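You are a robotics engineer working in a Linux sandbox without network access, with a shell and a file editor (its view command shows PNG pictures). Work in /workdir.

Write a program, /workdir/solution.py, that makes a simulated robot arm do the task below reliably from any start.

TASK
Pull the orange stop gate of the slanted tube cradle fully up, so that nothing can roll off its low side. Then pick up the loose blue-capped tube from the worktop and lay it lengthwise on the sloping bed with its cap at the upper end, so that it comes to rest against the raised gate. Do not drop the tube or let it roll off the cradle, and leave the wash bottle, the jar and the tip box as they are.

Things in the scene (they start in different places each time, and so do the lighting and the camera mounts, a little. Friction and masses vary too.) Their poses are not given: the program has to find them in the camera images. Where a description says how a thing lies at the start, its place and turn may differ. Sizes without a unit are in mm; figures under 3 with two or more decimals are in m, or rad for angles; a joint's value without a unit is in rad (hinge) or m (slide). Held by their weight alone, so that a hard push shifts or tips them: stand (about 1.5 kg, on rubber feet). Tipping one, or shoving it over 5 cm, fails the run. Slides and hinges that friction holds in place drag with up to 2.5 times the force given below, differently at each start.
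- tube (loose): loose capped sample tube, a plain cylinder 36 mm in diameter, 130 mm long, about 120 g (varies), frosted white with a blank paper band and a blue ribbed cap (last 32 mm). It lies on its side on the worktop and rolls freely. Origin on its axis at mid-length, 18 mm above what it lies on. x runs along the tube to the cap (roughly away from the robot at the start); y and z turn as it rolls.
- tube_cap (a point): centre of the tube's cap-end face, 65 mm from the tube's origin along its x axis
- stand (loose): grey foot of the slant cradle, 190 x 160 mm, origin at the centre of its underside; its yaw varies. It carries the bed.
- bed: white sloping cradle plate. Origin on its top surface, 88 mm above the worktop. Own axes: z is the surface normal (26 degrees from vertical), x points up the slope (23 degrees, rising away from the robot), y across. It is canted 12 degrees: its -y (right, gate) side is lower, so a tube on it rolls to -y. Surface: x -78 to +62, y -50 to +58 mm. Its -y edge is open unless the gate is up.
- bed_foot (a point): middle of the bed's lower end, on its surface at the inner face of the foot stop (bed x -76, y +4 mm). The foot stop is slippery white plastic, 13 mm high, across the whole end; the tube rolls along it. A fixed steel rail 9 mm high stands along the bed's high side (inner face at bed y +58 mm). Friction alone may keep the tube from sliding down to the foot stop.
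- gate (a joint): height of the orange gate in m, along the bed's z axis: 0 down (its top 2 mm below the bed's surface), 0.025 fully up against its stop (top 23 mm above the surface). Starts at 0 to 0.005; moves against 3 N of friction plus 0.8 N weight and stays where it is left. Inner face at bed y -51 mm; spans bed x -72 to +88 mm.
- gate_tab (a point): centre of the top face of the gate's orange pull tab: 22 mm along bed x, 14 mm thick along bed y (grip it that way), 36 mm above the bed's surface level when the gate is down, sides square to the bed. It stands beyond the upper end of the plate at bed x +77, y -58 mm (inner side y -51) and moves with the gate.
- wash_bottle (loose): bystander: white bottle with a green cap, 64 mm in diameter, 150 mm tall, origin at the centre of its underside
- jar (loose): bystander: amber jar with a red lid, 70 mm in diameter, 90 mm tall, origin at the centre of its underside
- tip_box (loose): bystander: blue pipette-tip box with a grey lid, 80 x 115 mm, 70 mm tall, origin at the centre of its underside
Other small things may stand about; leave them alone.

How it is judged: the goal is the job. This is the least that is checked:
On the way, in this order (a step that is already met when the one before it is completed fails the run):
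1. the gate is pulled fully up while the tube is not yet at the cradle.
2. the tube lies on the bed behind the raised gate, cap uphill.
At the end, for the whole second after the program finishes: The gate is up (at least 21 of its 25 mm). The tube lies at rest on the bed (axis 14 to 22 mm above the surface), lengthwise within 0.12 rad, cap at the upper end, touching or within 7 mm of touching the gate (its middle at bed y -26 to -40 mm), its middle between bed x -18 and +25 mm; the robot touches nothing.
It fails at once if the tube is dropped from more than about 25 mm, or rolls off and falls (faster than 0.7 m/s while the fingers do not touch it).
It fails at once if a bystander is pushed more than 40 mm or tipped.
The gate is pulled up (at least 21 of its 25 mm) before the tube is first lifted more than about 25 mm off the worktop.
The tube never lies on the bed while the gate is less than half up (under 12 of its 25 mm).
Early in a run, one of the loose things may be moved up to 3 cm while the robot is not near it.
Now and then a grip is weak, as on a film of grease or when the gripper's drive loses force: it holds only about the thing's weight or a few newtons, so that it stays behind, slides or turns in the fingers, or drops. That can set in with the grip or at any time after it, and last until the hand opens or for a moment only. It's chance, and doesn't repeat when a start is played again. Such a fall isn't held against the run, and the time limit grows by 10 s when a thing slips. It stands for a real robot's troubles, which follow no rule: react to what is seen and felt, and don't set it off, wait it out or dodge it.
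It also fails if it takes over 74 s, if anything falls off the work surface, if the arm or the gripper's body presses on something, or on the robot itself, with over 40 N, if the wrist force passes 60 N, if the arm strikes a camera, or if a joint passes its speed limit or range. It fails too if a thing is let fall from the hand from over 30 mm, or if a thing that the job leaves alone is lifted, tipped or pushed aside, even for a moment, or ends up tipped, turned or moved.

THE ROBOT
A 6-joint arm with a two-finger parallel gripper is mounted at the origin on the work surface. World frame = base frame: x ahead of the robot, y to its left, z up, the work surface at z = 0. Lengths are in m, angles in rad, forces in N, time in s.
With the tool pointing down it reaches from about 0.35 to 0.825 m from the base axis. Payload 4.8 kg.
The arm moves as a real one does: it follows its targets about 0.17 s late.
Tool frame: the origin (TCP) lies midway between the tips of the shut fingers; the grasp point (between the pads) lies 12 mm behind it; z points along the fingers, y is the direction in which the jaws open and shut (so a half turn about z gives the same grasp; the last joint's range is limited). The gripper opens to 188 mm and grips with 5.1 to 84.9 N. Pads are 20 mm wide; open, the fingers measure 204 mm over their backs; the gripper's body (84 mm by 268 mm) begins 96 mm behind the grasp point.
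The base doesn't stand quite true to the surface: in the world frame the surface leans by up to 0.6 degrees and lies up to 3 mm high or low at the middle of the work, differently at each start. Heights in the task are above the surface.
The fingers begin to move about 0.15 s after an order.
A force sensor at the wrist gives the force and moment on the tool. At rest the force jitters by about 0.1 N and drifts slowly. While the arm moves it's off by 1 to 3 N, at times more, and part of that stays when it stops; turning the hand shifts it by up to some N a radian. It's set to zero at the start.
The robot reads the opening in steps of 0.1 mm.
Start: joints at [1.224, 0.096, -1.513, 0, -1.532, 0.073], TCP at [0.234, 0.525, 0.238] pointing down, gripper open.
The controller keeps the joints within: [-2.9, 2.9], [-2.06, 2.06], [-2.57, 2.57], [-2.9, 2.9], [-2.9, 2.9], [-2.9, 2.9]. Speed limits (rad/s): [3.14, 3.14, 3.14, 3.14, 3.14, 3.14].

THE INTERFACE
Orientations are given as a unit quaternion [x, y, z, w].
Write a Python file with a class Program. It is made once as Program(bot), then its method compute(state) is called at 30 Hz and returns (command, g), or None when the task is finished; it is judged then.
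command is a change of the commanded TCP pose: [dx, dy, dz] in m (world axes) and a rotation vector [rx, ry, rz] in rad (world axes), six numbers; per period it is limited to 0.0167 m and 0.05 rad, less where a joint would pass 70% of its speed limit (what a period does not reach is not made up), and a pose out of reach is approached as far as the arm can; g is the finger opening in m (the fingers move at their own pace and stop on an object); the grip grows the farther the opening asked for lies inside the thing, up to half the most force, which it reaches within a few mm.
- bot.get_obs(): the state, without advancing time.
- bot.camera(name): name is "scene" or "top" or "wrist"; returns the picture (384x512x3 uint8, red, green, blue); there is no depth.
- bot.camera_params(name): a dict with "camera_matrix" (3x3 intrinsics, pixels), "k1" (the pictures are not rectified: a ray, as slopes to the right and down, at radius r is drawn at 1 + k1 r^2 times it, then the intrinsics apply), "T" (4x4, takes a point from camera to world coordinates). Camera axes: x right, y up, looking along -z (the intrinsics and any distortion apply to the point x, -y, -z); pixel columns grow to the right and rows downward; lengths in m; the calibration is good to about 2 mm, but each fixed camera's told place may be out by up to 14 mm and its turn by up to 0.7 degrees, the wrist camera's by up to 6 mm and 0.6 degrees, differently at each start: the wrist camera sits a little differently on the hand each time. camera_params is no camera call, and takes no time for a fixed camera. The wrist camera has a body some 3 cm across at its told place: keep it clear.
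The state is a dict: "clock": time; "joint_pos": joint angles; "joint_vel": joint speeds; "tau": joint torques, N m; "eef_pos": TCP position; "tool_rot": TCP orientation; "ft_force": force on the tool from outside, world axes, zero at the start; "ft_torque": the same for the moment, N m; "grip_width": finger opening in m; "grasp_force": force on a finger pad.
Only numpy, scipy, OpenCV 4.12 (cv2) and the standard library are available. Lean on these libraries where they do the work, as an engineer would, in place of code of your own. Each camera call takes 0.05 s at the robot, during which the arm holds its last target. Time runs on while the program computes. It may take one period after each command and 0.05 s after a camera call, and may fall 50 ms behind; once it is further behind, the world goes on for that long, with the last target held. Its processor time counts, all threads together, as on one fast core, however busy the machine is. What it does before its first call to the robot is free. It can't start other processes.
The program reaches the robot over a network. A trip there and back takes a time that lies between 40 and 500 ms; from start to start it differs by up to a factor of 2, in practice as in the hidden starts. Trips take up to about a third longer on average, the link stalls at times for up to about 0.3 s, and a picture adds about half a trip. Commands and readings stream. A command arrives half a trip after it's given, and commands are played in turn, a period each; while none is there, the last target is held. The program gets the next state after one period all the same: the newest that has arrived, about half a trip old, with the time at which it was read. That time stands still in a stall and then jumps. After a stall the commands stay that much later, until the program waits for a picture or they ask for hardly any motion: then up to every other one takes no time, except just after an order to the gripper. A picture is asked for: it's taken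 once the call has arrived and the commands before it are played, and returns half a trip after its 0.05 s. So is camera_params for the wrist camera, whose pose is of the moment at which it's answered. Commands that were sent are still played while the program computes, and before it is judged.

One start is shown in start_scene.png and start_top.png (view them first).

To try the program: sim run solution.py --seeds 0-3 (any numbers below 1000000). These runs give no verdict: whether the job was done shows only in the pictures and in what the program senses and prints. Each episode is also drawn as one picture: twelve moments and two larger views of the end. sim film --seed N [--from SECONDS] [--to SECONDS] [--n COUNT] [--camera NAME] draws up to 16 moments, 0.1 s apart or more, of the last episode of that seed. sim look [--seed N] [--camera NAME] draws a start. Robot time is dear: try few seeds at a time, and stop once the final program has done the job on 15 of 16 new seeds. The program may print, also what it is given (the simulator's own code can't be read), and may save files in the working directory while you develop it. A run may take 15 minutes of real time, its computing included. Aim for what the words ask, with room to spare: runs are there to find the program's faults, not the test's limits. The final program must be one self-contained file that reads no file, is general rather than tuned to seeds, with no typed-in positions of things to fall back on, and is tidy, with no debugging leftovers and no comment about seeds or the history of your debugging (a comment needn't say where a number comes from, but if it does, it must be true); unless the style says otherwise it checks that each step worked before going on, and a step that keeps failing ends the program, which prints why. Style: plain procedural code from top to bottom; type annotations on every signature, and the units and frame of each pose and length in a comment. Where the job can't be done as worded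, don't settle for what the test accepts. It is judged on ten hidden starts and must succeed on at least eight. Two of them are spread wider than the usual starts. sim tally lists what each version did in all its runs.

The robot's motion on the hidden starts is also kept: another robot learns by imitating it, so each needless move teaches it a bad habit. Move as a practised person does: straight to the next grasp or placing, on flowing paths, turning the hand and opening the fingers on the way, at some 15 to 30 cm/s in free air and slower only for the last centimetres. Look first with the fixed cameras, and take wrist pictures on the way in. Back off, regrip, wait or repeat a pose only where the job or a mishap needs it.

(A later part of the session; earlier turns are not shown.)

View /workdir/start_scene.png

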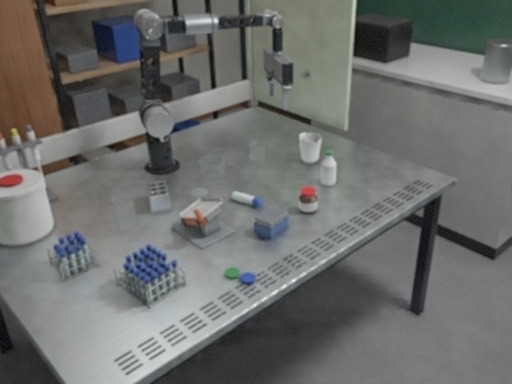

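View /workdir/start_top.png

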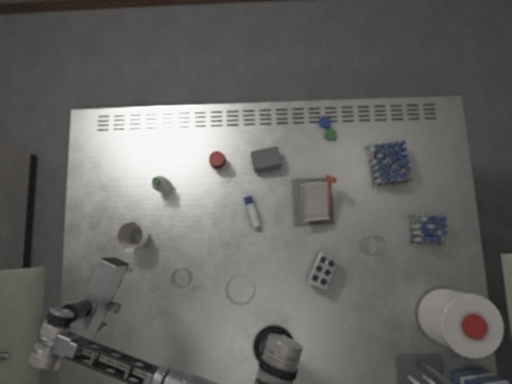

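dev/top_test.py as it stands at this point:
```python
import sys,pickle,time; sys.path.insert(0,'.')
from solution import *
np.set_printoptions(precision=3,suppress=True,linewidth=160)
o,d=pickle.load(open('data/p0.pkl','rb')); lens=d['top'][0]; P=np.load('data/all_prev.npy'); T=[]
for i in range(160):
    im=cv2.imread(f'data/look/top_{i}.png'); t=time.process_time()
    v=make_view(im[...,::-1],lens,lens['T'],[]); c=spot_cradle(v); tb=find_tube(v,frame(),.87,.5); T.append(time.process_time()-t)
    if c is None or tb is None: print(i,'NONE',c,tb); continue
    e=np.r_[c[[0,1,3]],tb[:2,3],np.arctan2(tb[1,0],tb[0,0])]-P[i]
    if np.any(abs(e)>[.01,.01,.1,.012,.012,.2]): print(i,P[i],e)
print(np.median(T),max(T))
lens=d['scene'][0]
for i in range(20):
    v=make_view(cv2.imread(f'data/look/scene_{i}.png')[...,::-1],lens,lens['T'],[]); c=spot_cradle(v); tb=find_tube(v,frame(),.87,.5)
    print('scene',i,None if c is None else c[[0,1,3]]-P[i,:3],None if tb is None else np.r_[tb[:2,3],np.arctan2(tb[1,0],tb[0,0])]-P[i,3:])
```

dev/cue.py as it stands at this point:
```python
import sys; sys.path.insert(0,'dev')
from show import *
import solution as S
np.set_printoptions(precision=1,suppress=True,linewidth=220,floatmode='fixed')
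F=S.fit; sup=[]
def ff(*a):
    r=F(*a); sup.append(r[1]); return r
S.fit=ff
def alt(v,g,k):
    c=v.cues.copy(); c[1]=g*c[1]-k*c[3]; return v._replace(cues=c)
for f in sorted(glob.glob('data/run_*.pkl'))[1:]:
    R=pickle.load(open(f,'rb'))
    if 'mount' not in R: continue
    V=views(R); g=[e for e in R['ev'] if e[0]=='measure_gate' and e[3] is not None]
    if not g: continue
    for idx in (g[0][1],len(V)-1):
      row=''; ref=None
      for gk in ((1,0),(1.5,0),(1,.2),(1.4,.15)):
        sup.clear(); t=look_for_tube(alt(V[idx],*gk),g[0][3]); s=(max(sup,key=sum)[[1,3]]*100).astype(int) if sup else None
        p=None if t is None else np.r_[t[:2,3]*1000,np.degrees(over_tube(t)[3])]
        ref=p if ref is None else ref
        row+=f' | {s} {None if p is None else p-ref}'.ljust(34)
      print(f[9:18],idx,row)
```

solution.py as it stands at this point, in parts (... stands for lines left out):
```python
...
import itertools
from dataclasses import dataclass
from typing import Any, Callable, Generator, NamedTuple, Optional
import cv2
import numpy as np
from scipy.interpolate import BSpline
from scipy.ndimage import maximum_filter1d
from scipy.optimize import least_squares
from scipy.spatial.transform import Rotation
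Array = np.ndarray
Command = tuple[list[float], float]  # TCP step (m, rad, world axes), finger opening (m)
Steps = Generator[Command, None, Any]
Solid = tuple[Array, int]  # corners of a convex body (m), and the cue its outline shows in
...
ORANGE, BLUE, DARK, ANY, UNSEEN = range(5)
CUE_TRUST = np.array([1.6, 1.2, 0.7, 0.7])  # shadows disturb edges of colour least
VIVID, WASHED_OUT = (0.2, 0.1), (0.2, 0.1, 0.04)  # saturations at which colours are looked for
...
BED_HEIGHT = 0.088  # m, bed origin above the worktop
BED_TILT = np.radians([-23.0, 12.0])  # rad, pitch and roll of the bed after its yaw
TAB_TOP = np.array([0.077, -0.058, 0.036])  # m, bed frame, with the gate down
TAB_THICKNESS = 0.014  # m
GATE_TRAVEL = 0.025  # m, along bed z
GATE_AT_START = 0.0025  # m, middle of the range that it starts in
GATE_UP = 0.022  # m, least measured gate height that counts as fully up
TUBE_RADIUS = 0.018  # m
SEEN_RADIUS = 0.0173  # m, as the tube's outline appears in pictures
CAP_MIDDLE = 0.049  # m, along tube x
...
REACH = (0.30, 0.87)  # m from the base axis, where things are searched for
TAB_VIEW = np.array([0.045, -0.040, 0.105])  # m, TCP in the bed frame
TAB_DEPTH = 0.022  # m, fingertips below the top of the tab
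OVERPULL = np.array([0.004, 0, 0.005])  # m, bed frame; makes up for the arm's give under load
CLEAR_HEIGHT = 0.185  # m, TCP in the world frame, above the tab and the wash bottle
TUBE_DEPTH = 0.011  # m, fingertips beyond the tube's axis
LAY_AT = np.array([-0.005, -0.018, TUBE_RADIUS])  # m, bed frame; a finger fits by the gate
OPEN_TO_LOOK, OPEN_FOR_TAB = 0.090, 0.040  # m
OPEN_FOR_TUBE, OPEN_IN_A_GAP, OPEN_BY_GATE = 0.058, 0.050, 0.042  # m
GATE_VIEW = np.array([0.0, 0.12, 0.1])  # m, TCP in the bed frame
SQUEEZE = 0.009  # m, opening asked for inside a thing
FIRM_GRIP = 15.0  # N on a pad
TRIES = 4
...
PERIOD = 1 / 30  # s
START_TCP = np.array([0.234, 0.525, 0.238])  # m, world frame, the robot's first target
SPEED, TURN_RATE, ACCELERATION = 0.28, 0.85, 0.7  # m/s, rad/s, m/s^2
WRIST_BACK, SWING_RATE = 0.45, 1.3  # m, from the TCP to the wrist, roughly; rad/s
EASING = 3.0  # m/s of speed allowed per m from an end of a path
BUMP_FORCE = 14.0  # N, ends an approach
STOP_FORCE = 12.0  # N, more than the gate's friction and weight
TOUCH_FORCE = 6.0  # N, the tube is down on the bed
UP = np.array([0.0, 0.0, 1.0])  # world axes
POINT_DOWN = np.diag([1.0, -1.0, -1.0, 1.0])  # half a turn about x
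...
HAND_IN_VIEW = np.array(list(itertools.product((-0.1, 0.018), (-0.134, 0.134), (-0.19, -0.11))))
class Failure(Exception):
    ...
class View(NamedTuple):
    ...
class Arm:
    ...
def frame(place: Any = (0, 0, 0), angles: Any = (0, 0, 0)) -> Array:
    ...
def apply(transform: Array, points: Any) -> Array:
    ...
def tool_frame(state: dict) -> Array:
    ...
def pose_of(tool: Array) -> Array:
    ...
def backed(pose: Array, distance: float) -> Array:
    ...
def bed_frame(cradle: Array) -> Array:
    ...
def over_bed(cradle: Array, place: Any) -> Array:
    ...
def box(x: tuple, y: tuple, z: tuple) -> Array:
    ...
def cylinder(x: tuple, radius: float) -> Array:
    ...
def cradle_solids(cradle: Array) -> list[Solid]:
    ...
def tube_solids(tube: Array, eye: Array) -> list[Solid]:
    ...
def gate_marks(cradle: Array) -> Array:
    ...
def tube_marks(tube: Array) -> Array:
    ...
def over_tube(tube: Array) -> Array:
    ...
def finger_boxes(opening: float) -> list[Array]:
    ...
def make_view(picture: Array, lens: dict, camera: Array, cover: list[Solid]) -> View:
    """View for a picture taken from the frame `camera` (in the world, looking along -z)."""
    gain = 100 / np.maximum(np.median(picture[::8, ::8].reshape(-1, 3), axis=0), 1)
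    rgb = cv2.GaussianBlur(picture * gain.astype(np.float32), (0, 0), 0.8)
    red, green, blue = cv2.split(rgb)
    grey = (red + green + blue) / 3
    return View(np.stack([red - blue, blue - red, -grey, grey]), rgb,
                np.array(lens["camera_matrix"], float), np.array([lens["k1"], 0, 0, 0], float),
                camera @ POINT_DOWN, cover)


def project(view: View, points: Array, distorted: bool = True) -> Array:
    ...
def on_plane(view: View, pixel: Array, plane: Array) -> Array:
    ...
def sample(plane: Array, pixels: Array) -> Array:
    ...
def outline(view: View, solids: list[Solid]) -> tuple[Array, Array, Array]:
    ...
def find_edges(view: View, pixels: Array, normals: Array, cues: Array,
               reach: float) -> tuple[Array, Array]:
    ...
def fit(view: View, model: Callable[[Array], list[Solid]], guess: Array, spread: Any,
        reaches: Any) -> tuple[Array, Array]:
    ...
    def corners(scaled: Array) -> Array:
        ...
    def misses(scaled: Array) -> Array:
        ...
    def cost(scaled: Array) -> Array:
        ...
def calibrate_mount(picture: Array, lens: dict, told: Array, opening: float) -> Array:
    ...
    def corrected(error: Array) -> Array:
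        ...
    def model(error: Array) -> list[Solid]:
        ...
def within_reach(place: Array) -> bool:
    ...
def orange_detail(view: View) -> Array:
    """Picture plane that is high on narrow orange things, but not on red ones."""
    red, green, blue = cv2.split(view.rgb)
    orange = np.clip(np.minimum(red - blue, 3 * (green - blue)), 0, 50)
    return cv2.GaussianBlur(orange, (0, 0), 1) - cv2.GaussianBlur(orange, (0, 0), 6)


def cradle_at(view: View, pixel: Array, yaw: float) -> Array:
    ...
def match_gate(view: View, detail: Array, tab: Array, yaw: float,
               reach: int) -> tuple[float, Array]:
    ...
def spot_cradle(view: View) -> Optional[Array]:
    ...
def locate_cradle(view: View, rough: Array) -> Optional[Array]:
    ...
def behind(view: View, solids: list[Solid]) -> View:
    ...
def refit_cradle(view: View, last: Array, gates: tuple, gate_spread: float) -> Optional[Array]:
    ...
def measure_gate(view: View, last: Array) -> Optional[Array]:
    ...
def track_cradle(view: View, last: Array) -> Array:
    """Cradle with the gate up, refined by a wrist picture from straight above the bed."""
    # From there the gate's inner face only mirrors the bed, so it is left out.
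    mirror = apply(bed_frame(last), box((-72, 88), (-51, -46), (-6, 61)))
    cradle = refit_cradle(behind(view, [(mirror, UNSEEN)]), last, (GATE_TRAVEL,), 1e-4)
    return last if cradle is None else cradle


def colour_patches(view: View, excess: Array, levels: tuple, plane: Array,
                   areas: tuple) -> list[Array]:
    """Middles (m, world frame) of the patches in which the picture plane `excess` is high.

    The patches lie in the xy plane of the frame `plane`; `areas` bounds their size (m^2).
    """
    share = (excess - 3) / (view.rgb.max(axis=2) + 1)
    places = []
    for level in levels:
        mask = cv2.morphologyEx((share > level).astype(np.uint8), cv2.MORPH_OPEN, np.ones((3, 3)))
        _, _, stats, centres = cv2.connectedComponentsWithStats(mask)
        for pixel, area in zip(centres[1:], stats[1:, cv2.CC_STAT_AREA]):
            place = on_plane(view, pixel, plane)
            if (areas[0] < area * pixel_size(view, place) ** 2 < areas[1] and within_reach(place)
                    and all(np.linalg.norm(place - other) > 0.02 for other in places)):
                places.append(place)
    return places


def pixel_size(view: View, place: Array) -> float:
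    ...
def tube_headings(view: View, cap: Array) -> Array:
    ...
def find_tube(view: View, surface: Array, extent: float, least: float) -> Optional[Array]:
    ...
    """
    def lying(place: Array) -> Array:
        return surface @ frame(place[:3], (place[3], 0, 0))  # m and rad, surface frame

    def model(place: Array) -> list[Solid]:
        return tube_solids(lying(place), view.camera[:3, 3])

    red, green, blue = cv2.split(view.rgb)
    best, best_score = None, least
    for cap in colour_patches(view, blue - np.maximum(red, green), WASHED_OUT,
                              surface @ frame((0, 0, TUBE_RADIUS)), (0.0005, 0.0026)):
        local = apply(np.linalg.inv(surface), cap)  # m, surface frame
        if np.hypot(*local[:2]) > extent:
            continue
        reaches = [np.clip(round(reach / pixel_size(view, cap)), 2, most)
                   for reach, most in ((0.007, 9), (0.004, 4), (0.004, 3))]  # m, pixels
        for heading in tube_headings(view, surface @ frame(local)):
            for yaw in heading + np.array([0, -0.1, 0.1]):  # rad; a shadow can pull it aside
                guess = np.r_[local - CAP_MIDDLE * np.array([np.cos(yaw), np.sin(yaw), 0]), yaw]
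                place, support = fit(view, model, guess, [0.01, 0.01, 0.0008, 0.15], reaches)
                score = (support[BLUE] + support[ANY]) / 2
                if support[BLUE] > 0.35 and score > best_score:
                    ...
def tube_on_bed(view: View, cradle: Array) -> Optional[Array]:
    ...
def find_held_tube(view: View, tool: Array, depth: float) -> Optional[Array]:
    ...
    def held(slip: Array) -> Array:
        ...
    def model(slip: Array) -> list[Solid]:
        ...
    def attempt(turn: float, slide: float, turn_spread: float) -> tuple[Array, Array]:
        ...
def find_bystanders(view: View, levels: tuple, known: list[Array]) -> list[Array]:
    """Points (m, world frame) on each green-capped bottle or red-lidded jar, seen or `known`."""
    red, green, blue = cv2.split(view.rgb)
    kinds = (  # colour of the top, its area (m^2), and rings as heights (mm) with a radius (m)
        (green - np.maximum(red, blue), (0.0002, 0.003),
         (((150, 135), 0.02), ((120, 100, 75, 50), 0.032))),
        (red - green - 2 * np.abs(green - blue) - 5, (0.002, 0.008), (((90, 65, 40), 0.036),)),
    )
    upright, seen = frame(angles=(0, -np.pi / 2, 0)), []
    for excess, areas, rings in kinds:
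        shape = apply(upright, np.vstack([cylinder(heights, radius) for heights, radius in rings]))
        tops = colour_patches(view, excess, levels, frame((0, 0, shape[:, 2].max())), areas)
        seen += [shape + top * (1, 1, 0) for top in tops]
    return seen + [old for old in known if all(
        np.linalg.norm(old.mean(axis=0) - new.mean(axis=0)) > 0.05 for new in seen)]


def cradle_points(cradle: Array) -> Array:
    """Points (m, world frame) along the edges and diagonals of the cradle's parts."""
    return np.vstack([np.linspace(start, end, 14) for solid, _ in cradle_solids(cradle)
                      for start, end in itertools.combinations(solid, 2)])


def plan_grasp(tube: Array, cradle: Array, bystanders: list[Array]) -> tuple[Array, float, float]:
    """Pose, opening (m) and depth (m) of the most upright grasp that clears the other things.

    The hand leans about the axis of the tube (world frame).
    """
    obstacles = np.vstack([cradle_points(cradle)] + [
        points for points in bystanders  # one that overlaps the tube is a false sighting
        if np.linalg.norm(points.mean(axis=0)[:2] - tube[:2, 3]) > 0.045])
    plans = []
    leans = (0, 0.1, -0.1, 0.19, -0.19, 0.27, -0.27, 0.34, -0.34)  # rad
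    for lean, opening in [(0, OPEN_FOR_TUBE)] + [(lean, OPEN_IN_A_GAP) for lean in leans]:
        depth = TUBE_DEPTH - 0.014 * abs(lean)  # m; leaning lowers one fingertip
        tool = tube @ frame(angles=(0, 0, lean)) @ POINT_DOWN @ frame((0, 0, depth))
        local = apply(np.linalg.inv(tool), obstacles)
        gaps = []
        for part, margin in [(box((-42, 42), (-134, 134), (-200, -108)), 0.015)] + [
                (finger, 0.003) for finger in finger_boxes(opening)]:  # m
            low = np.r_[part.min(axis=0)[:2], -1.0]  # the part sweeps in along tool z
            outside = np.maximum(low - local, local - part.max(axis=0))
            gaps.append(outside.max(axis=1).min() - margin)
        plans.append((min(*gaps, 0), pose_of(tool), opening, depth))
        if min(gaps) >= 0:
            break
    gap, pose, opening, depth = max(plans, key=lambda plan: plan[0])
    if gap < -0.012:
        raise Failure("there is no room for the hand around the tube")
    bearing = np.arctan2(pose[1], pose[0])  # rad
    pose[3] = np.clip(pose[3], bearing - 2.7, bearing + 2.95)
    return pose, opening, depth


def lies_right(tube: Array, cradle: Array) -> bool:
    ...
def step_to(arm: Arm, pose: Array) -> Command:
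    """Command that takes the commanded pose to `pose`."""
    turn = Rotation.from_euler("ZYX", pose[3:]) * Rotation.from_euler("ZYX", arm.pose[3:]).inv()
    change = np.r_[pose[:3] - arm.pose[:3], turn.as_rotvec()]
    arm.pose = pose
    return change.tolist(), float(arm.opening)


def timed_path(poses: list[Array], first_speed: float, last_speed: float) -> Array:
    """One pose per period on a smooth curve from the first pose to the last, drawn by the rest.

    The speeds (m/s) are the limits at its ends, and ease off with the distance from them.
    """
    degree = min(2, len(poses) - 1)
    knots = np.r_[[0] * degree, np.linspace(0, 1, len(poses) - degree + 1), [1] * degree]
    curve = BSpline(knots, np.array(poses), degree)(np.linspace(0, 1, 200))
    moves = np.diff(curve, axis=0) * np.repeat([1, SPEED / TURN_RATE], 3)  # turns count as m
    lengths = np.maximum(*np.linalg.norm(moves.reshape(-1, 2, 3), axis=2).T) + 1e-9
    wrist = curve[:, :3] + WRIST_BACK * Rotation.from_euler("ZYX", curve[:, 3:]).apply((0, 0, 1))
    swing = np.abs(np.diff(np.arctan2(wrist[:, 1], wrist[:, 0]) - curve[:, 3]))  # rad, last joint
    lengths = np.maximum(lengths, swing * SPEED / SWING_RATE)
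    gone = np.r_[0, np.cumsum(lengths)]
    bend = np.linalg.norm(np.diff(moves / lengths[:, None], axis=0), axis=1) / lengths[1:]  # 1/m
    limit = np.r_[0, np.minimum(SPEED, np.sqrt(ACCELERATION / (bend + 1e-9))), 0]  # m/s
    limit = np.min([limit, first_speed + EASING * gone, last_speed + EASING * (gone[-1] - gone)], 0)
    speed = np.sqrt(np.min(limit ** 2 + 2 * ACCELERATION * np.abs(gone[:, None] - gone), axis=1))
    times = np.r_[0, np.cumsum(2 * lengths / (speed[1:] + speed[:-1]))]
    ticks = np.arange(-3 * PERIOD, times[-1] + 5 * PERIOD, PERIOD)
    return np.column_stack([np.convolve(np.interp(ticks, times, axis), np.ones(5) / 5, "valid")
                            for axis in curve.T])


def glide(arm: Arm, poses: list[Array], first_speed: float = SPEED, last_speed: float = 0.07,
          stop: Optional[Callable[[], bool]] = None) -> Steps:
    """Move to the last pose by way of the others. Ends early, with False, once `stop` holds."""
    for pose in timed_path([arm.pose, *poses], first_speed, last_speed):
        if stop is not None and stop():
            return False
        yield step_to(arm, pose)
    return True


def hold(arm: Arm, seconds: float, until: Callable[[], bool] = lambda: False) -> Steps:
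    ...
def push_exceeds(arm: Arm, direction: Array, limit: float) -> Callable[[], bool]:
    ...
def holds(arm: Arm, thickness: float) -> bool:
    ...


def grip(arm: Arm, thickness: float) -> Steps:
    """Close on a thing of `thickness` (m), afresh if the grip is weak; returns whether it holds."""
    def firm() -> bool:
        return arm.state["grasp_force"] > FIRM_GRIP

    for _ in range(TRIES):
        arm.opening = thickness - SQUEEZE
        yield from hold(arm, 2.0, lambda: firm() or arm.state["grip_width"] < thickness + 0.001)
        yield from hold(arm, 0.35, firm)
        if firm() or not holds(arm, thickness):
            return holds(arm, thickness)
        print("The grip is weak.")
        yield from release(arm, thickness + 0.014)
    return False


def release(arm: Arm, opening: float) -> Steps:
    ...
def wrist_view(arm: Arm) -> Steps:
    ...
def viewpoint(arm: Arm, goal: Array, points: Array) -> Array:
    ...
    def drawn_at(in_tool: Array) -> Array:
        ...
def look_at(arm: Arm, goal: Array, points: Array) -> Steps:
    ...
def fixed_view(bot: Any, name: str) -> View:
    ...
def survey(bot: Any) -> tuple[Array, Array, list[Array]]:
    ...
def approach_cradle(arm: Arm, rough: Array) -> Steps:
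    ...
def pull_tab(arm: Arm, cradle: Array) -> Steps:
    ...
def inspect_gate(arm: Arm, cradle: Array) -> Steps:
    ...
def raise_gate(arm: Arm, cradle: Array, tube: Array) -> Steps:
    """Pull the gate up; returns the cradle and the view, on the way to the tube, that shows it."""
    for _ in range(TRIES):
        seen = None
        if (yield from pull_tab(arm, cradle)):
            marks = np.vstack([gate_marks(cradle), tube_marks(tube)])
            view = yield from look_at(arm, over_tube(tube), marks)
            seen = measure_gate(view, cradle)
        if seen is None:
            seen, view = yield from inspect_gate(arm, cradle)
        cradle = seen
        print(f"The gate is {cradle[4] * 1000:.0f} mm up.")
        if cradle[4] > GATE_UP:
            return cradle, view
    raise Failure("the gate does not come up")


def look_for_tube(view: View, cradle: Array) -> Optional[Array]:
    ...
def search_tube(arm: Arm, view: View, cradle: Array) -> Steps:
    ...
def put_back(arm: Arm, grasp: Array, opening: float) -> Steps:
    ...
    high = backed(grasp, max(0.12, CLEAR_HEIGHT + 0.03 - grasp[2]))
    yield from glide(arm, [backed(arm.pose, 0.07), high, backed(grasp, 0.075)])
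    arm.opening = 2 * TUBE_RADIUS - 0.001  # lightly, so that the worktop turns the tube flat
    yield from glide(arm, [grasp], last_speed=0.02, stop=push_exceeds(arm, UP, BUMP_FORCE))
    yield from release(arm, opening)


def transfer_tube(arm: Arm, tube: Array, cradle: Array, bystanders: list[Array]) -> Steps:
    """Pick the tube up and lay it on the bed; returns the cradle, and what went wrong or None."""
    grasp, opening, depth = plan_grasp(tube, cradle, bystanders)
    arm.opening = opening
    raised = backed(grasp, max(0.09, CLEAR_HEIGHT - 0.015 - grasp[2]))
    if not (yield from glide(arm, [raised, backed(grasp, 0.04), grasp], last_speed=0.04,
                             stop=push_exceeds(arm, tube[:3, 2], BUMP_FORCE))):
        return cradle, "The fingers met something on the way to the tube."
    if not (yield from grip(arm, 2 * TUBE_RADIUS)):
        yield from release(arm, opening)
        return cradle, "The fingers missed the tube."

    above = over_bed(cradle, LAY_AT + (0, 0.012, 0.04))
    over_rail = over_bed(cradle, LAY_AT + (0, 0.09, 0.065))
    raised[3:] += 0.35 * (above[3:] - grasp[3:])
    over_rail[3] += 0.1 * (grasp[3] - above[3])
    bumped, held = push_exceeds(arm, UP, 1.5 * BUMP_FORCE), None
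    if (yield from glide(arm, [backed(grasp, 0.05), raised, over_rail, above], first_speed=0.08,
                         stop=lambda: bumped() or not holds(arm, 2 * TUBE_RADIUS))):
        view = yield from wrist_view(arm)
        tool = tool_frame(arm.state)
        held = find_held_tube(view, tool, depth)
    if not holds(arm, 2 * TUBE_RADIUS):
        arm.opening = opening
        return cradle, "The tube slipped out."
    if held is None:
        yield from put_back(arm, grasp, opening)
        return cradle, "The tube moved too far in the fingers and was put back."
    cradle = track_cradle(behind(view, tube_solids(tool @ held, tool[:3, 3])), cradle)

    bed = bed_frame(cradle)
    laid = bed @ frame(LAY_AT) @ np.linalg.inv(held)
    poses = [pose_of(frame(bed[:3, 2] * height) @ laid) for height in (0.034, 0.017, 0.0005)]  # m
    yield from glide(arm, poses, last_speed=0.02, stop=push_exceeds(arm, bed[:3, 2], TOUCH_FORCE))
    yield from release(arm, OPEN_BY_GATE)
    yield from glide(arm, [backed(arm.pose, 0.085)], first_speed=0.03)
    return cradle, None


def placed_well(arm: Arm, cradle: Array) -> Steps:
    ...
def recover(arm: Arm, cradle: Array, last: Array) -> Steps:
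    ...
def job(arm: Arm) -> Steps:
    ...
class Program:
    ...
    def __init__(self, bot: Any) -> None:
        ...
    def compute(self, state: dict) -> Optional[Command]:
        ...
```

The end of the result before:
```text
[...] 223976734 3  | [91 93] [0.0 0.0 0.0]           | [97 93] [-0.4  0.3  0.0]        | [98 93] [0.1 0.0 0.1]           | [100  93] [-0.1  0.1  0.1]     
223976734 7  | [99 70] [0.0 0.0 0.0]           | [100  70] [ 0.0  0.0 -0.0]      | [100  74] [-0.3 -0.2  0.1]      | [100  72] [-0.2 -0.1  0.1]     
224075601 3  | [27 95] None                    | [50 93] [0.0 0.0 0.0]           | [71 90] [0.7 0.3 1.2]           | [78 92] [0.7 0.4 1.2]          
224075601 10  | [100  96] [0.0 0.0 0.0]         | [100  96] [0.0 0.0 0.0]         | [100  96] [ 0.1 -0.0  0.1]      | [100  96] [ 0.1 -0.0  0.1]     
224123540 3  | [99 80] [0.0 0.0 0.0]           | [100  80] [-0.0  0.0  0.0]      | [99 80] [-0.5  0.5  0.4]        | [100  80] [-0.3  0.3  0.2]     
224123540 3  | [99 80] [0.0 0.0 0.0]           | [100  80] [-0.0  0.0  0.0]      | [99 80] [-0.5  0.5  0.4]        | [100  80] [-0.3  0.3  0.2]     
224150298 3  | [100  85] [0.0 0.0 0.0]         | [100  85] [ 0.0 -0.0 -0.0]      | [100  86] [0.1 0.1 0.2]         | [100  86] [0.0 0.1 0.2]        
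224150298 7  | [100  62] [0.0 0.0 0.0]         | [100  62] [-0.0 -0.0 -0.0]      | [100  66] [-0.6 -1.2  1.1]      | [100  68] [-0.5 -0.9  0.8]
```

```bash
cd /workdir && export OMP_NUM_THREADS=1; python3 dev/replay.py data/run_22[23]*[0-9].pkl 2>&1 | grep -E "track" | cut -c1-200 > /tmp/before.txt; python3 dev/top_test.py > /tmp/tb.txt; python3 - <<'E'
s=open('solution.py').read()
def rep(a,b):
    global s
    assert s.count(a)==1,(s.count(a),a)
    s=s.replace(a,b)
rep('''    return View(np.stack([red - blue, blue - red, -grey, grey]), rgb,
''','''    bluish = 1.4 * (blue - red) - 0.15 * grey  # in glare the cap is more dark than blue
    return View(np.stack([red - blue, bluish, -grey, grey]), rgb,
''')
rep('''def timed_path(poses: list[Array], first_speed: float, last_speed: float) -> Array:
    """One pose per period on a smooth curve from the first pose to the last, drawn by the rest.

    The speeds (m/s) are the limits at its ends, and ease off with the distance from them.
    """''','''def timed_path(poses: list[Array], first_speed: float, last_speed: float, creep: float) -> Array:
    """One pose per period on a smooth curve from the first pose to the last, drawn by the rest.

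    The speeds (m/s) are the limits at its ends, and ease off with the distance from them.
    The last one holds for the last `creep` (m) of the way.
    """''')
rep('''    limit = np.min([limit, first_speed + EASING * gone, last_speed + EASING * (gone[-1] - gone)], 0)
''','''    to_go = np.maximum(gone[-1] - creep - gone, 0)  # m
    limit = np.min([limit, first_speed + EASING * gone, last_speed + EASING * to_go], axis=0)
''')
rep('''          stop: Optional[Callable[[], bool]] = None) -> Steps:''','''          creep: float = 0.0, stop: Optional[Callable[[], bool]] = None) -> Steps:''')
rep('''timed_path([arm.pose, *poses], first_speed, last_speed)''','''timed_path([arm.pose, *poses], first_speed, last_speed, creep)''')
rep('''def transfer_tube(arm: Arm, tube: Array, cradle: Array, bystanders: list[Array]) -> Steps:
    """Pick the tube up and lay it on the bed; returns the cradle, and what went wrong or None."""
    grasp, opening, depth = plan_grasp(tube, cradle, bystanders)
''','''def transfer_tube(arm: Arm, tube: Array, cradle: Array, bystanders: list[Array],
                  strayed: bool) -> Steps:
    """Pick the tube up and lay it on the bed; returns the cradle, and what went wrong or None.

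    A tube that has strayed may lie by something unknown, so the fingers feel their way to it.
    """
    grasp, opening, depth = plan_grasp(tube, cradle, bystanders, strayed)
''')
rep('''                             stop=push_exceeds(arm, tube[:3, 2], BUMP_FORCE))):
        return cradle, "The fingers met''','''                             creep=0.07 * strayed,  # m
                             stop=push_exceeds(arm, tube[:3, 2], BUMP_FORCE))):
        return cradle, "The fingers met''')
rep('''def plan_grasp(tube: Array, cradle: Array, bystanders: list[Array]) -> tuple[Array, float, float]:
''','''def plan_grasp(tube: Array, cradle: Array, bystanders: list[Array],
               narrow: bool) -> tuple[Array, float, float]:
''')
rep('''    plans = []
    leans = (0, 0.1, -0.1, 0.19, -0.19, 0.27, -0.27, 0.34, -0.34)  # rad
    for lean, opening in [(0, OPEN_FOR_TUBE)] + [(lean, OPEN_IN_A_GAP) for lean in leans]:
''','''    leans = (0, 0.1, -0.1, 0.19, -0.19, 0.27, -0.27, 0.34, -0.34)  # rad
    roomy, plans = [] if narrow else [(0, OPEN_FOR_TUBE)], []
    for lean, opening in roomy + [(lean, OPEN_IN_A_GAP) for lean in leans]:
''')
rep('''    for _ in range(TRIES):
        bystanders = find_bystanders(view, VIVID, bystanders)
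        cradle, mishap = yield from transfer_tube(arm, tube, cradle, bystanders)
''','''    first_place = tube[:3, 3]  # m, world frame
    for _ in range(TRIES):
        bystanders = find_bystanders(view, VIVID, bystanders)
        strayed = bool(np.linalg.norm(tube[:3, 3] - first_place) > 0.03)
        cradle, mishap = yield from transfer_tube(arm, tube, cradle, bystanders, strayed)
''')
open('solution.py','w').write(s)
E
python3 dev/replay.py data/run_22[23]*[0-9].pkl 2>&1 | grep -E "track" | cut -c1-200 > /tmp/after.txt; paste -d'\n' /tmp/before.txt /tmp/after.txt; python3 dev/top_test.py > /tmp/ta.txt; cat /tmp/tb.txt; echo; cat /tmp/ta.txt
```

```text
  track  [-5.9  0.7 88.4  0.9 25.0] n1 [100   0  52  85] 0.04s  held [0.1 0.3 0.0] n1 [  0 100   0  92] 0.02s
  track  [-5.9  0.7 88.4  0.9 25.0] n1 [100   0  52  85] 0.04s  held [ 0.3 -0.9 -0.0] n1 [  0 100   0  92] 0.03s
  track  [-2.5  1.0 87.4 -0.7 25.0] n1 [100   0  39  76] 0.05s  held [-1.2  0.9  0.0] n1 [  0 100   0  85] 0.03s
  track  [-2.5  1.0 87.4 -0.7 25.0] n1 [100   0  40  76] 0.03s  held [-1.4  0.3  0.0] n1 [  0 100   0  85] 0.02s
  track  [-2.6  1.6 87.5  0.3 25.0] n1 [100   0  41  96] 0.05s  held [0.4 1.0 0.0] n1 [ 0 99  0 81] 0.03s
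  track  [-2.6  1.6 87.5  0.3 25.0] n1 [100   0  41  96] 0.05s  held [0.6 0.1 0.0] n1 [  0 100   0  77] 0.03s
  track  [-3.1  1.2 84.1  0.1 25.0] n1 [100   0  20  88] 0.05s  held [1.1 0.6 0.0] n1 [  0 100   0  96] 0.03s
  track  [-3.1  1.2 84.1  0.1 25.0] n1 [100   0  20  88] 0.04s  held [ 1.1 -0.2 -0.0] n1 [  0 100   0  91] 0.02s
  track  [-1.8 -1.4 87.7 -0.2 25.0] n1 [100   0  10  80] 0.05s  held [-0.2  1.2  0.0] n1 [  0 100   0  94] 0.03s
  track  [-1.8 -1.4 87.7 -0.2 25.0] n1 [100   0  10  80] 0.04s  held [-0.3  0.8  0.0] n1 [  0 100   0  91] 0.02s
  track  [-3.7  2.0 86.9  0.3 25.0] n1 [100   0  43  82] 0.04s  held [2.6 2.1 0.0] n1 [ 0 97  0 82] 0.02s
  track  [-3.7  2.0 86.9  0.4 25.0] n1 [100   0  42  85] 0.04s  held [2.1 2.1 0.0] n1 [  0 100   0  81] 0.02s
  track  [-3.9  1.0 84.2 -0.0 25.0] n1 [100   0  63  87] 0.04s  held [-0.4  0.4  0.0] n1 [  0 100   0  94] 0.02s
  track  [-3.9  1.0 84.2 -0.0 25.0] n1 [100   0  62  87] 0.04s  held [-0.3 -0.2 -0.0] n1 [  0 100   0  97] 0.02s
  track  [-3.3 -0.9 87.2  0.9 25.0] n1 [100   0  20  92] 0.04s  held [0.2 0.3 0.0] n1 [  0 100   0  71] 0.02s
  track  [-3.3 -0.9 87.2  0.9 25.0] n1 [100   0  20  92] 0.04s  held [ 0.0 -0.5 -0.0] n1 [  0 100   0  73] 0.02s
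  track  [-2.1 -2.6 86.8  0.4 25.0] n1 [100   0  65  61] 0.03s  held [-0.6  1.3  0.0] n1 [  0 100   0  91] 0.02s
  track  [-2.1 -2.6 86.8  0.4 25.0] n1 [100   0  65  61] 0.03s  held [-0.7  1.2  0.0] n1 [  0 100   0  91] 0.02s
  track  [-9.3  1.3 88.9  0.5 25.0] n1 [100   0   7  88] 0.04s  held [1.3 1.3 0.0] n1 [  0 100   0  93] 0.02s
  track  [-9.3  1.3 88.9  0.5 25.0] n1 [100   0   7  88] 0.04s  held [1.2 0.9 0.0] n1 [  0 100   0  92] 0.02s
  track  [-9.7  0.1 88.7  1.5 25.0] n1 [100   0  32  71] 0.03s  held [-0.7  0.3 -0.0] n1 [  0 100   0  69] 0.02s
  track  [-9.7  0.1 88.7  1.5 25.0] n1 [100   0  32  71] 0.05s  held [-0.9 -0.0 -0.0] n1 [  0 100   0  65] 0.02s
  track  [ 0.1 -0.5 84.6  0.0 25.0] n1 [100   0  64  89] 0.04s  held [1.3 0.8 0.0] n1 [  0 100   0  92] 0.02s
  track  [ 0.1 -0.5 84.6  0.0 25.0] n1 [100   0  64  89] 0.04s  held [ 1.4 -0.0  0.0] n1 [  0 100   0  96] 0.02s
  track  [ 1.1 -1.2 87.7  0.9 25.0] n1 [100   0  46  50] 0.05s  held [-2.5  1.7  0.0] n1 [  0 100   0  60] 0.03s
  track  [ 1.1 -1.2 87.7  0.9 25.0] n1 [100   0  46  50] 0.04s  held [-2.7  1.5  0.0] n1 [  0 100   0  59] 0.03s
  track  [ 1.3 -0.5 85.7  0.6 25.0] n1 [99  0 51 75] 0.06s  held [0.4 1.8 0.0] n1 [ 0 97  0 96] 0.03s
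  track  [ 1.3 -0.5 85.7  0.6 25.0] n1 [99  0 51 75] 0.05s  held [0.2 1.4 0.0] n1 [  0 100   0  95] 0.02s
  track  [-1.1 -2.4 84.7  1.1 25.0] n1 [100   0  17  60] 0.06s  held [0.4 0.5 0.0] n1 [  0 100   0  69] 0.03s
  track  [-1.1 -2.4 84.7  1.1 25.0] n1 [100   0  17  60] 0.05s  held [ 0.3 -0.1 -0.0] n1 [  0 100   0  69] 0.03s
  track  [ 1.4  4.4 86.9  1.3 25.0] n1 [100   0  26  52] 0.05s  held [-0.1  1.0  0.0] n1 [  0 100   0  79] 0.04s
  track  [ 1.5  4.4 86.9  1.3 25.0] n1 [100   0  26  50] 0.04s  held [-0.1 -0.2 -0.0] n1 [  0 100   0  78] 0.02s
  track  [ 1.5 -3.4 85.8  0.7 25.0] n1 [100   0  83  80] 0.05s  held [-0.0 -0.1 -0.0] n1 [ 0 96  0 87] 0.03s
  track  [ 1.5 -3.4 85.8  0.7 25.0] n1 [100   0  83  80] 0.04s  held [-0.1 -0.5 -0.0] n1 [  0 100   0  84] 0.02s
22 [ 0.484 -0.165  0.132  0.59   0.235 -0.796] [-0.001 -0.004  0.039 -0.015 -0.019  0.406]
41 [ 0.637 -0.024  0.214  0.444  0.272  0.105] [ 0.    -0.001 -0.001 -0.     0.013 -0.114]
49 [ 0.606 -0.188  0.101  0.554  0.246  0.264] [-0.     0.     0.01   0.003 -0.012  0.102]
75 [ 0.553 -0.215  0.138  0.613  0.149  0.069] [-0.    -0.001  0.009 -0.    -0.013  0.087]
125 [ 0.658 -0.106 -0.199  0.553  0.29  -0.055] [-0.002 -0.003  0.025  0.001 -0.016  0.216]
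0.07425767649999937 0.189758620000001
scene 0 [-0.045  0.03  -0.005] [-0.053  0.037  0.217]
scene 1 [-0.027  0.034 -0.058] None
scene 2 [-0.029  0.021 -0.017] [ 0.017  0.063 -1.983]
scene 3 [-0.057  0.069 -0.003] [-0.094  0.096  0.073]
scene 4 [-0.004  0.02   0.009] [-0.026  0.044  0.11 ]
scene 5 [-0.043  0.019  0.012] [-0.037  0.035 -0.325]
scene 6 [-0.022  0.017  0.018] [-0.038  0.029 -0.003]
scene 7 [-0.023  0.062  0.034] [-0.065  0.086  0.382]
scene 8 [-0.001  0.021  0.013] None
scene 9 [-0.029  0.001 -0.037] None
scene 10 [-0.074  0.008  0.053] [-0.115  0.041  0.079]
scene 11 [-0.001  0.042 -0.275] [-0.035  0.063  0.046]
scene 12 [-0.02   0.021  0.013] [-0.031  0.036 -0.068]
scene 13 [-0.013  0.028 -0.036] [-0.028  0.042  0.105]
scene 14 [-0.07   0.032  0.003] [-0.089  0.039  0.006]
scene 15 [-0.035  0.039 -0.072] None
scene 16 [-0.011  0.031 -0.012] None
scene 17 [-0.019  0.05   0.024] [-0.037  0.043  0.271]
scene 18 [-0.046  0.051  0.028] None
scene 19 [-0.014  0.007  0.014] None

2 [ 0.471 -0.24  -0.301  0.54   0.185 -0.567] [-0.002 -0.003  0.004 -0.092 -0.802 -1.031]
22 [ 0.484 -0.165  0.132  0.59   0.235 -0.796] [-0.001 -0.004  0.039 -0.015 -0.018  0.414]
48 [ 0.551 -0.061  0.106  0.661  0.089 -0.068] [-0.002 -0.001  0.017 -0.21  -0.744 -1.549]
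75 [ 0.553 -0.215  0.138  0.613  0.149  0.069] [-0.    -0.001  0.009  0.001 -0.012  0.118]
89 [ 0.512 -0.228 -0.361  0.441  0.187 -0.531] [-0.001 -0.001  0.004 -0.006 -0.835 -1.066]
117 [ 0.541 -0.152 -0.107  0.381  0.248 -0.693] [-0.001 -0.002  0.011  0.072 -0.903 -1.044]
125 [ 0.658 -0.106 -0.199  0.553  0.29  -0.055] [-0.002 -0.003  0.025  0.001 -0.015  0.22 ]
147 [ 0.588 -0.226  0.026  0.556  0.176 -0.52 ] [-0.001 -0.002  0.02   0.142 -0.713 -2.534]
0.0748983674999999 0.20364355300000092
scene 0 [-0.045  0.03  -0.005] [-0.051  0.037  0.165]
scene 1 [-0.027  0.034 -0.058] [ 0.032 -0.029  2.244]
scene 2 [-0.029  0.021 -0.017] [ 0.013  0.065 -1.838]
scene 3 [-0.057  0.069 -0.003] [-0.093  0.095  0.02 ]
scene 4 [-0.004  0.02   0.009] [-0.026  0.043  0.09 ]
scene 5 [-0.043  0.019  0.012] [-0.032  0.035 -0.379]
scene 6 [-0.022  0.017  0.018] [-0.037  0.029 -0.021]
scene 7 [-0.023  0.062  0.034] [-0.065  0.086  0.383]
scene 8 [-0.001  0.021  0.013] None
scene 9 [-0.029  0.001 -0.037] None
scene 10 [-0.074  0.008  0.053] [-0.114  0.042  0.054]
scene 11 [-0.001  0.042 -0.275] [-0.033  0.063  0.022]
scene 12 [-0.02   0.021  0.013] [-0.03   0.036 -0.071]
scene 13 [-0.013  0.028 -0.036] [-0.027  0.041  0.083]
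scene 14 [-0.07   0.032  0.003] [-0.089  0.039  0.01 ]
scene 15 [-0.035  0.039 -0.072] None
scene 16 [-0.011  0.031 -0.012] None
scene 17 [-0.019  0.05   0.024] [-0.035  0.043  0.253]
scene 18 [-0.046  0.051  0.028] None
scene 19 [-0.014  0.007  0.014] None
```

```bash
cd /workdir && export OMP_NUM_THREADS=1; cat > dev/cand.py <<'E'
import sys,pickle,time; sys.path.insert(0,'.')
from solution import *
import solution as S
np.set_printoptions(precision=2,suppress=True,linewidth=160)
o,d=pickle.load(open('data/p0.pkl','rb')); lens=d['top'][0]; P=np.load('data/all_prev.npy')
CP=S.colour_patches; F=S.fit; sup=[]
def ff(*a):
    r=F(*a); sup.append(r); return r
S.fit=ff
rows=[]
for i in range(160):
    v=make_view(cv2.imread(f'data/look/top_{i}.png')[...,::-1],lens,lens['T'],[])
    r,g,b=cv2.split(v.rgb); ex=b-np.maximum(r,g); caps=CP(v,ex,WASHED_OUT,frame((0,0,.018)),(.0005,.0026))
    for cap in caps:
        S.colour_patches=lambda *a:[cap]
        res=[]
        for old in (0,1):
            c=v.cues.copy()
            if old: c[1]=b-r
            sup.clear(); t=find_tube(v._replace(cues=c),frame(),.87,.5)
            s=max([x[1] for x in sup],key=sum) if sup else np.zeros(4); res+=[s[1],s[3]]
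        true=np.hypot(*(cap[:2]-P[i,3:5]-.049*np.array([np.cos(P[i,5]),np.sin(P[i,5])])))<.02
        a=np.linspace(0,6.28,36); ring=np.array([cap+rr*np.c_[np.cos(a),np.sin(a),0*a] for rr in (.035,.045,.055)]).reshape(-1,3)
        sh=(ex-3)/(v.rgb.max(axis=2)+1); own=sample(sh,project(v,cap)[None])[0,0]
        rows.append((i,true,*res,(sample(sh,project(v,ring)[None])>own/2).mean(),own,*cap[:2]))
R=np.array(rows); np.save('/tmp/cand.npy',R); T=R[R[:,1]==1]; N=R[R[:,1]==0]
print(len(T),len(N))
for nm,k in (('new',2),('old',4)):
    print(nm,'true',np.sort(T[:,k:k+2].mean(1))[:14],'false',np.sort(N[:,k:k+2].mean(1))[::-1][:24])
print('ring true',np.sort(T[:,6])[::-1][:12])
print(N[np.argsort(-N[:,2:4].mean(1))][:40])
E
python3 dev/cand.py
```

```text
160 290
new true [0.71 0.71 0.71 0.71 0.71 0.72 0.72 0.72 0.73 0.73 0.73 0.73 0.73 0.73] false [0.75 0.74 0.74 0.74 0.72 0.71 0.67 0.66 0.66 0.66 0.66 0.66 0.66 0.66 0.65 0.65 0.65 0.65 0.64 0.63 0.63 0.62 0.62 0.62]
old true [0.67 0.69 0.69 0.7  0.71 0.71 0.71 0.71 0.71 0.71 0.71 0.72 0.72 0.72] false [0.69 0.69 0.65 0.65 0.65 0.64 0.64 0.64 0.64 0.62 0.62 0.62 0.61 0.61 0.61 0.6  0.6  0.6  0.59 0.59 0.59 0.59 0.58 0.58]
ring true [0. 0. 0. 0. 0. 0. 0. 0. 0. 0. 0. 0.]
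[[  2.     0.     0.84   0.67   0.73   0.55   0.22   0.24   0.45  -0.66]
 [ 89.     0.     0.73   0.75   0.5    0.79   0.23   0.21   0.43  -0.69]
 [159.     0.     0.86   0.61   0.62   0.6    0.33   0.2    0.45  -0.7 ]
 [147.     0.     0.59   0.88   0.16   0.65   0.41   0.14   0.66  -0.54]
 [117.     0.     0.75   0.69   0.49   0.65   0.28   0.2    0.45  -0.69]
 [ 48.     0.     0.84   0.58   0.58   0.44   0.17   0.23   0.45  -0.7 ]
 [123.     0.     0.62   0.71   0.58   0.71   0.28   0.22   0.47  -0.66]
 [105.     0.     0.62   0.7    0.58   0.71   0.31   0.23   0.45  -0.7 ]
 [ 84.     0.     0.5    0.82   0.38   0.87   0.3    0.22   0.47  -0.65]
 [ 23.     0.     0.75   0.57   0.48   0.71   0.3    0.23   0.46  -0.66]
 [ 59.     0.     0.62   0.7    0.6    0.7    0.28   0.21   0.44  -0.66]
 [ 19.     0.     0.62   0.7    0.25   0.61   0.31   0.12   0.45  -0.65]
 [  5.     0.     0.62   0.69   0.62   0.75   0.28   0.21   0.47  -0.67]
 [116.     0.     0.62   0.69   0.5    0.69   0.31   0.2    0.49  -0.69]
 [ 69.     0.     0.57   0.74   0.55   0.63   0.15   0.28   0.42  -0.63]
 [ 44.     0.     0.62   0.67   0.62   0.65   0.18   0.22   0.47  -0.69]
 [147.     0.     0.42   0.88   0.14   0.82   0.42   0.14   0.69  -0.49]
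 [ 26.     0.     0.62   0.67   0.54   0.66   0.18   0.21   0.45  -0.67]
 [124.     0.     0.5    0.78   0.2    0.61   0.29   0.11   0.46  -0.7 ]
 [ 65.     0.     0.62   0.65   0.55   0.83   0.19   0.25   0.4   -0.63]
 [ 46.     0.     0.62   0.63   0.57   0.65   0.2    0.24   0.5   -0.68]
 [139.     0.     0.62   0.62   0.62   0.66   0.22   0.26   0.44  -0.66]
 [ 70.     0.     0.5    0.74   0.25   0.83   0.26   0.16   0.47  -0.66]
 [147.     0.     0.48   0.76   0.14   0.76   0.38   0.14   0.66  -0.5 ]
 [ 56.     0.     0.62   0.59   0.61   0.63   0.27   0.21   0.49  -0.67]
 [  7.     0.     0.5    0.7    0.58   0.64   0.31   0.2    0.44  -0.7 ]
 [149.     0.     0.5    0.69   0.24   0.7    0.32   0.14   0.45  -0.69]
 [ 67.     0.     0.62   0.57   0.5    0.44   0.2    0.21   0.44  -0.66]
 [ 88.     0.     0.74   0.43   0.65   0.56   0.27   0.21   0.47  -0.67]
 [ 52.     0.     0.52   0.64   0.07   0.7    0.19   0.15   0.46  -0.65]
 [ 43.     0.     0.5    0.65   0.5    0.65   0.24   0.22   0.45  -0.69]
 [144.     0.     0.62   0.51   0.62   0.56   0.33   0.22   0.46  -0.66]
 [136.     0.     0.62   0.51   0.61   0.51   0.23   0.21   0.48  -0.68]
 [ 68.     0.     0.5    0.63   0.25   0.62   0.3    0.14   0.47  -0.71]
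 [ 77.     0.     0.5    0.62   0.33   0.66   0.29   0.21   0.45  -0.68]
 [158.     0.     0.5    0.62   0.5    0.64   0.32   0.22   0.45  -0.68]
 [141.     0.     0.65   0.46   0.56   0.5    0.22   0.2    0.4   -0.67]
 [ 45.     0.     0.5    0.59   0.57   0.59   0.24   0.21   0.46  -0.7 ]
 [115.     0.     0.62   0.46   0.55   0.42   0.39   0.23   0.49  -0.69]
 [ 66.     0.     0.5    0.57   0.5    0.57   0.2    0.25   0.47  -0.71]]
```

```bash
cd /workdir && export OMP_NUM_THREADS=1; python3 - <<'E'
import numpy as np
np.set_printoptions(precision=2,suppress=True,linewidth=160)
R=np.load('/tmp/cand.npy'); N=R[R[:,1]==0]; s=N[:,2:4].mean(1)-N[:,6]; print(N[np.argsort(-s)][:12])
s=open('solution.py').read()
def rep(a,b):
    global s
    assert s.count(a)==1,(s.count(a),a)
    s=s.replace(a,b)
rep('''def colour_patches(view: View, excess: Array, levels: tuple, plane: Array,
                   areas: tuple) -> list[Array]:
    """Middles (m, world frame) of the patches in which the picture plane `excess` is high.

    The patches lie in the xy plane of the frame `plane`; `areas` bounds their size (m^2).
    """
    share = (excess - 3) / (view.rgb.max(axis=2) + 1)
    places = []
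''','''def saturation(view: View, excess: Array) -> Array:
    """Picture plane of how far one colour exceeds the others, as a share of the brightness."""
    return (excess - 3) / (view.rgb.max(axis=2) + 1)


def colour_patches(view: View, share: Array, levels: tuple, plane: Array,
                   areas: tuple) -> list[Array]:
    """Middles (m, world frame) of the patches in which the saturation `share` passes a level.

    The patches lie in the xy plane of the frame `plane`; `areas` bounds their size (m^2).
    """
    places = []
''')
rep('''    red, green, blue = cv2.split(view.rgb)
    best, best_score = None, least
    for cap in colour_patches(view, blue - np.maximum(red, green), WASHED_OUT,
                              surface @ frame((0, 0, TUBE_RADIUS)), (0.0005, 0.0026)):
''','''    def crowding(cap: Array) -> float:  # share of blue around a cap; high in a rack of tubes
        shares = sample(blues, project(view, cap + around)[None])[0]
        return float(np.mean(shares[1:] > shares[0] / 2))

    red, green, blue = cv2.split(view.rgb)
    blues = saturation(view, blue - np.maximum(red, green))
    rings = [cylinder((0,), radius)[:, [1, 2, 0]] for radius in (0.035, 0.045, 0.055)]  # m
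    around = np.vstack([np.zeros(3), *rings]) @ surface[:3, :3].T  # m, world axes
    caps = colour_patches(view, blues, WASHED_OUT, surface @ frame((0, 0, TUBE_RADIUS)),
                          (0.0005, 0.0026))
    best, best_score = None, least
    for cap in sorted(caps, key=crowding):
''')
rep('''                score = (support[BLUE] + support[ANY]) / 2
''','''                score = (support[BLUE] + support[ANY]) / 2 - crowding(cap)
''')
rep('''colour_patches(view, excess, levels, frame((0, 0, shape[:, 2].max())), areas)''','''colour_patches(view, saturation(view, excess), levels,
                              frame((0, 0, shape[:, 2].max())), areas)''')
open('solution.py','w').write(s)
E
python3 dev/top_test.py; sed -i 's/((1,0),(1.5,0),(1,.2),(1.4,.15))/((1,0),)/' dev/cue.py; python3 dev/cue.py | awk '{printf "%s ;", $0} NR%2==0{print ""}'
```

```text
[[ 48.     0.     0.84   0.58   0.58   0.44   0.17   0.23   0.45  -0.7 ]
 [  2.     0.     0.84   0.67   0.73   0.55   0.22   0.24   0.45  -0.66]
 [ 89.     0.     0.73   0.75   0.5    0.79   0.23   0.21   0.43  -0.69]
 [ 69.     0.     0.57   0.74   0.55   0.63   0.15   0.28   0.42  -0.63]
 [ 44.     0.     0.62   0.67   0.62   0.65   0.18   0.22   0.47  -0.69]
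 [ 26.     0.     0.62   0.67   0.54   0.66   0.18   0.21   0.45  -0.67]
 [117.     0.     0.75   0.69   0.49   0.65   0.28   0.2    0.45  -0.69]
 [ 65.     0.     0.62   0.65   0.55   0.83   0.19   0.25   0.4   -0.63]
 [ 46.     0.     0.62   0.63   0.57   0.65   0.2    0.24   0.5   -0.68]
 [ 48.     0.     0.43   0.42   0.     0.41   0.01   0.06   0.69   0.4 ]
 [159.     0.     0.86   0.61   0.62   0.6    0.33   0.2    0.45  -0.7 ]
 [ 91.     0.     0.36   0.56   0.02   0.5    0.06   0.05   0.65   0.34]]
22 [ 0.484 -0.165  0.132  0.59   0.235 -0.796] [-0.001 -0.004  0.039 -0.015 -0.018  0.414]
75 [ 0.553 -0.215  0.138  0.613  0.149  0.069] [-0.    -0.001  0.009  0.001 -0.012  0.118]
125 [ 0.658 -0.106 -0.199  0.553  0.29  -0.055] [-0.002 -0.003  0.025  0.001 -0.015  0.22 ]
0.0724422739999997 0.22613562999999992
scene 0 [-0.045  0.03  -0.005] [-0.051  0.037  0.165]
scene 1 [-0.027  0.034 -0.058] None
scene 2 [-0.029  0.021 -0.017] None
scene 3 [-0.057  0.069 -0.003] [-0.093  0.095  0.02 ]
scene 4 [-0.004  0.02   0.009] [-0.026  0.043  0.09 ]
scene 5 [-0.043  0.019  0.012] [-0.032  0.035 -0.379]
scene 6 [-0.022  0.017  0.018] [-0.037  0.029 -0.021]
scene 7 [-0.023  0.062  0.034] [-0.065  0.086  0.383]
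scene 8 [-0.001  0.021  0.013] None
scene 9 [-0.029  0.001 -0.037] None
scene 10 [-0.074  0.008  0.053] [-0.114  0.042  0.054]
scene 11 [-0.001  0.042 -0.275] [-0.033  0.063  0.022]
scene 12 [-0.02   0.021  0.013] [-0.03   0.036 -0.071]
scene 13 [-0.013  0.028 -0.036] [-0.027  0.041  0.083]
scene 14 [-0.07   0.032  0.003] [-0.089  0.039  0.01 ]
scene 15 [-0.035  0.039 -0.072] None
scene 16 [-0.011  0.031 -0.012] None
scene 17 [-0.019  0.05   0.024] [-0.035  0.043  0.253]
scene 18 [-0.046  0.051  0.028] None
scene 19 [-0.014  0.007  0.014] None
222847048 3  | [100 100] [0.0 0.0 0.0]         ;222847048 5  | [100  97] [0.0 0.0 0.0]         ;
222847244 3  | [100  90] [0.0 0.0 0.0]         ;222847244 5  | [100  94] [0.0 0.0 0.0]         ;
222847273 3  | [100  84] [0.0 0.0 0.0]         ;222847273 5  | [89 98] [0.0 0.0 0.0]           ;
222847974 3  | [100  94] [0.0 0.0 0.0]         ;222847974 5  | [100  86] [0.0 0.0 0.0]         ;
223176884 3  | [ 91 100] [0.0 0.0 0.0]         ;223176884 5  | [100  87] [0.0 0.0 0.0]         ;
223176961 3  | [100  95] [0.0 0.0 0.0]         ;223176961 9  | [100  96] [0.0 0.0 0.0]         ;
223178042 3  | [100  99] [0.0 0.0 0.0]         ;223178042 5  | [100  96] [0.0 0.0 0.0]         ;
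223178524 3  | [100  97] [0.0 0.0 0.0]         ;223178524 5  | [100  93] [0.0 0.0 0.0]         ;
223200825 3  | [100  98] [0.0 0.0 0.0]         ;223200825 5  | [100 100] [0.0 0.0 0.0]         ;
223201091 3  | [100  90] [0.0 0.0 0.0]         ;223201091 5  | [100  93] [0.0 0.0 0.0]         ;
223854382 3  | [100 100] [0.0 0.0 0.0]         ;223854382 5  | [100  94] [0.0 0.0 0.0]         ;
223854979 3  | [100 100] [0.0 0.0 0.0]         ;223854979 5  | [100  51] [0.0 0.0 0.0]         ;
223855089 3  | [100  97] [0.0 0.0 0.0]         ;223855089 5  | [100  80] [0.0 0.0 0.0]         ;
223855583 3  | [100  93] [0.0 0.0 0.0]         ;223855583 5  | [100  96] [0.0 0.0 0.0]         ;
223940219 3  | [100  85] [0.0 0.0 0.0]         ;223940219 8  | [100  81] [0.0 0.0 0.0]         ;
223976734 3  | [100  93] [0.0 0.0 0.0]         ;223976734 7  | [100  72] [0.0 0.0 0.0]         ;
224075601 3  | [78 92] [0.0 0.0 0.0]           ;224075601 10  | [100  96] [0.0 0.0 0.0]         ;
224123540 3  | [100  80] [0.0 0.0 0.0]         ;224123540 3  | [100  80] [0.0 0.0 0.0]         ;
224150298 3  | [100  86] [0.0 0.0 0.0]         ;224150298 7  | [100  68] [0.0 0.0 0.0]         ;
```

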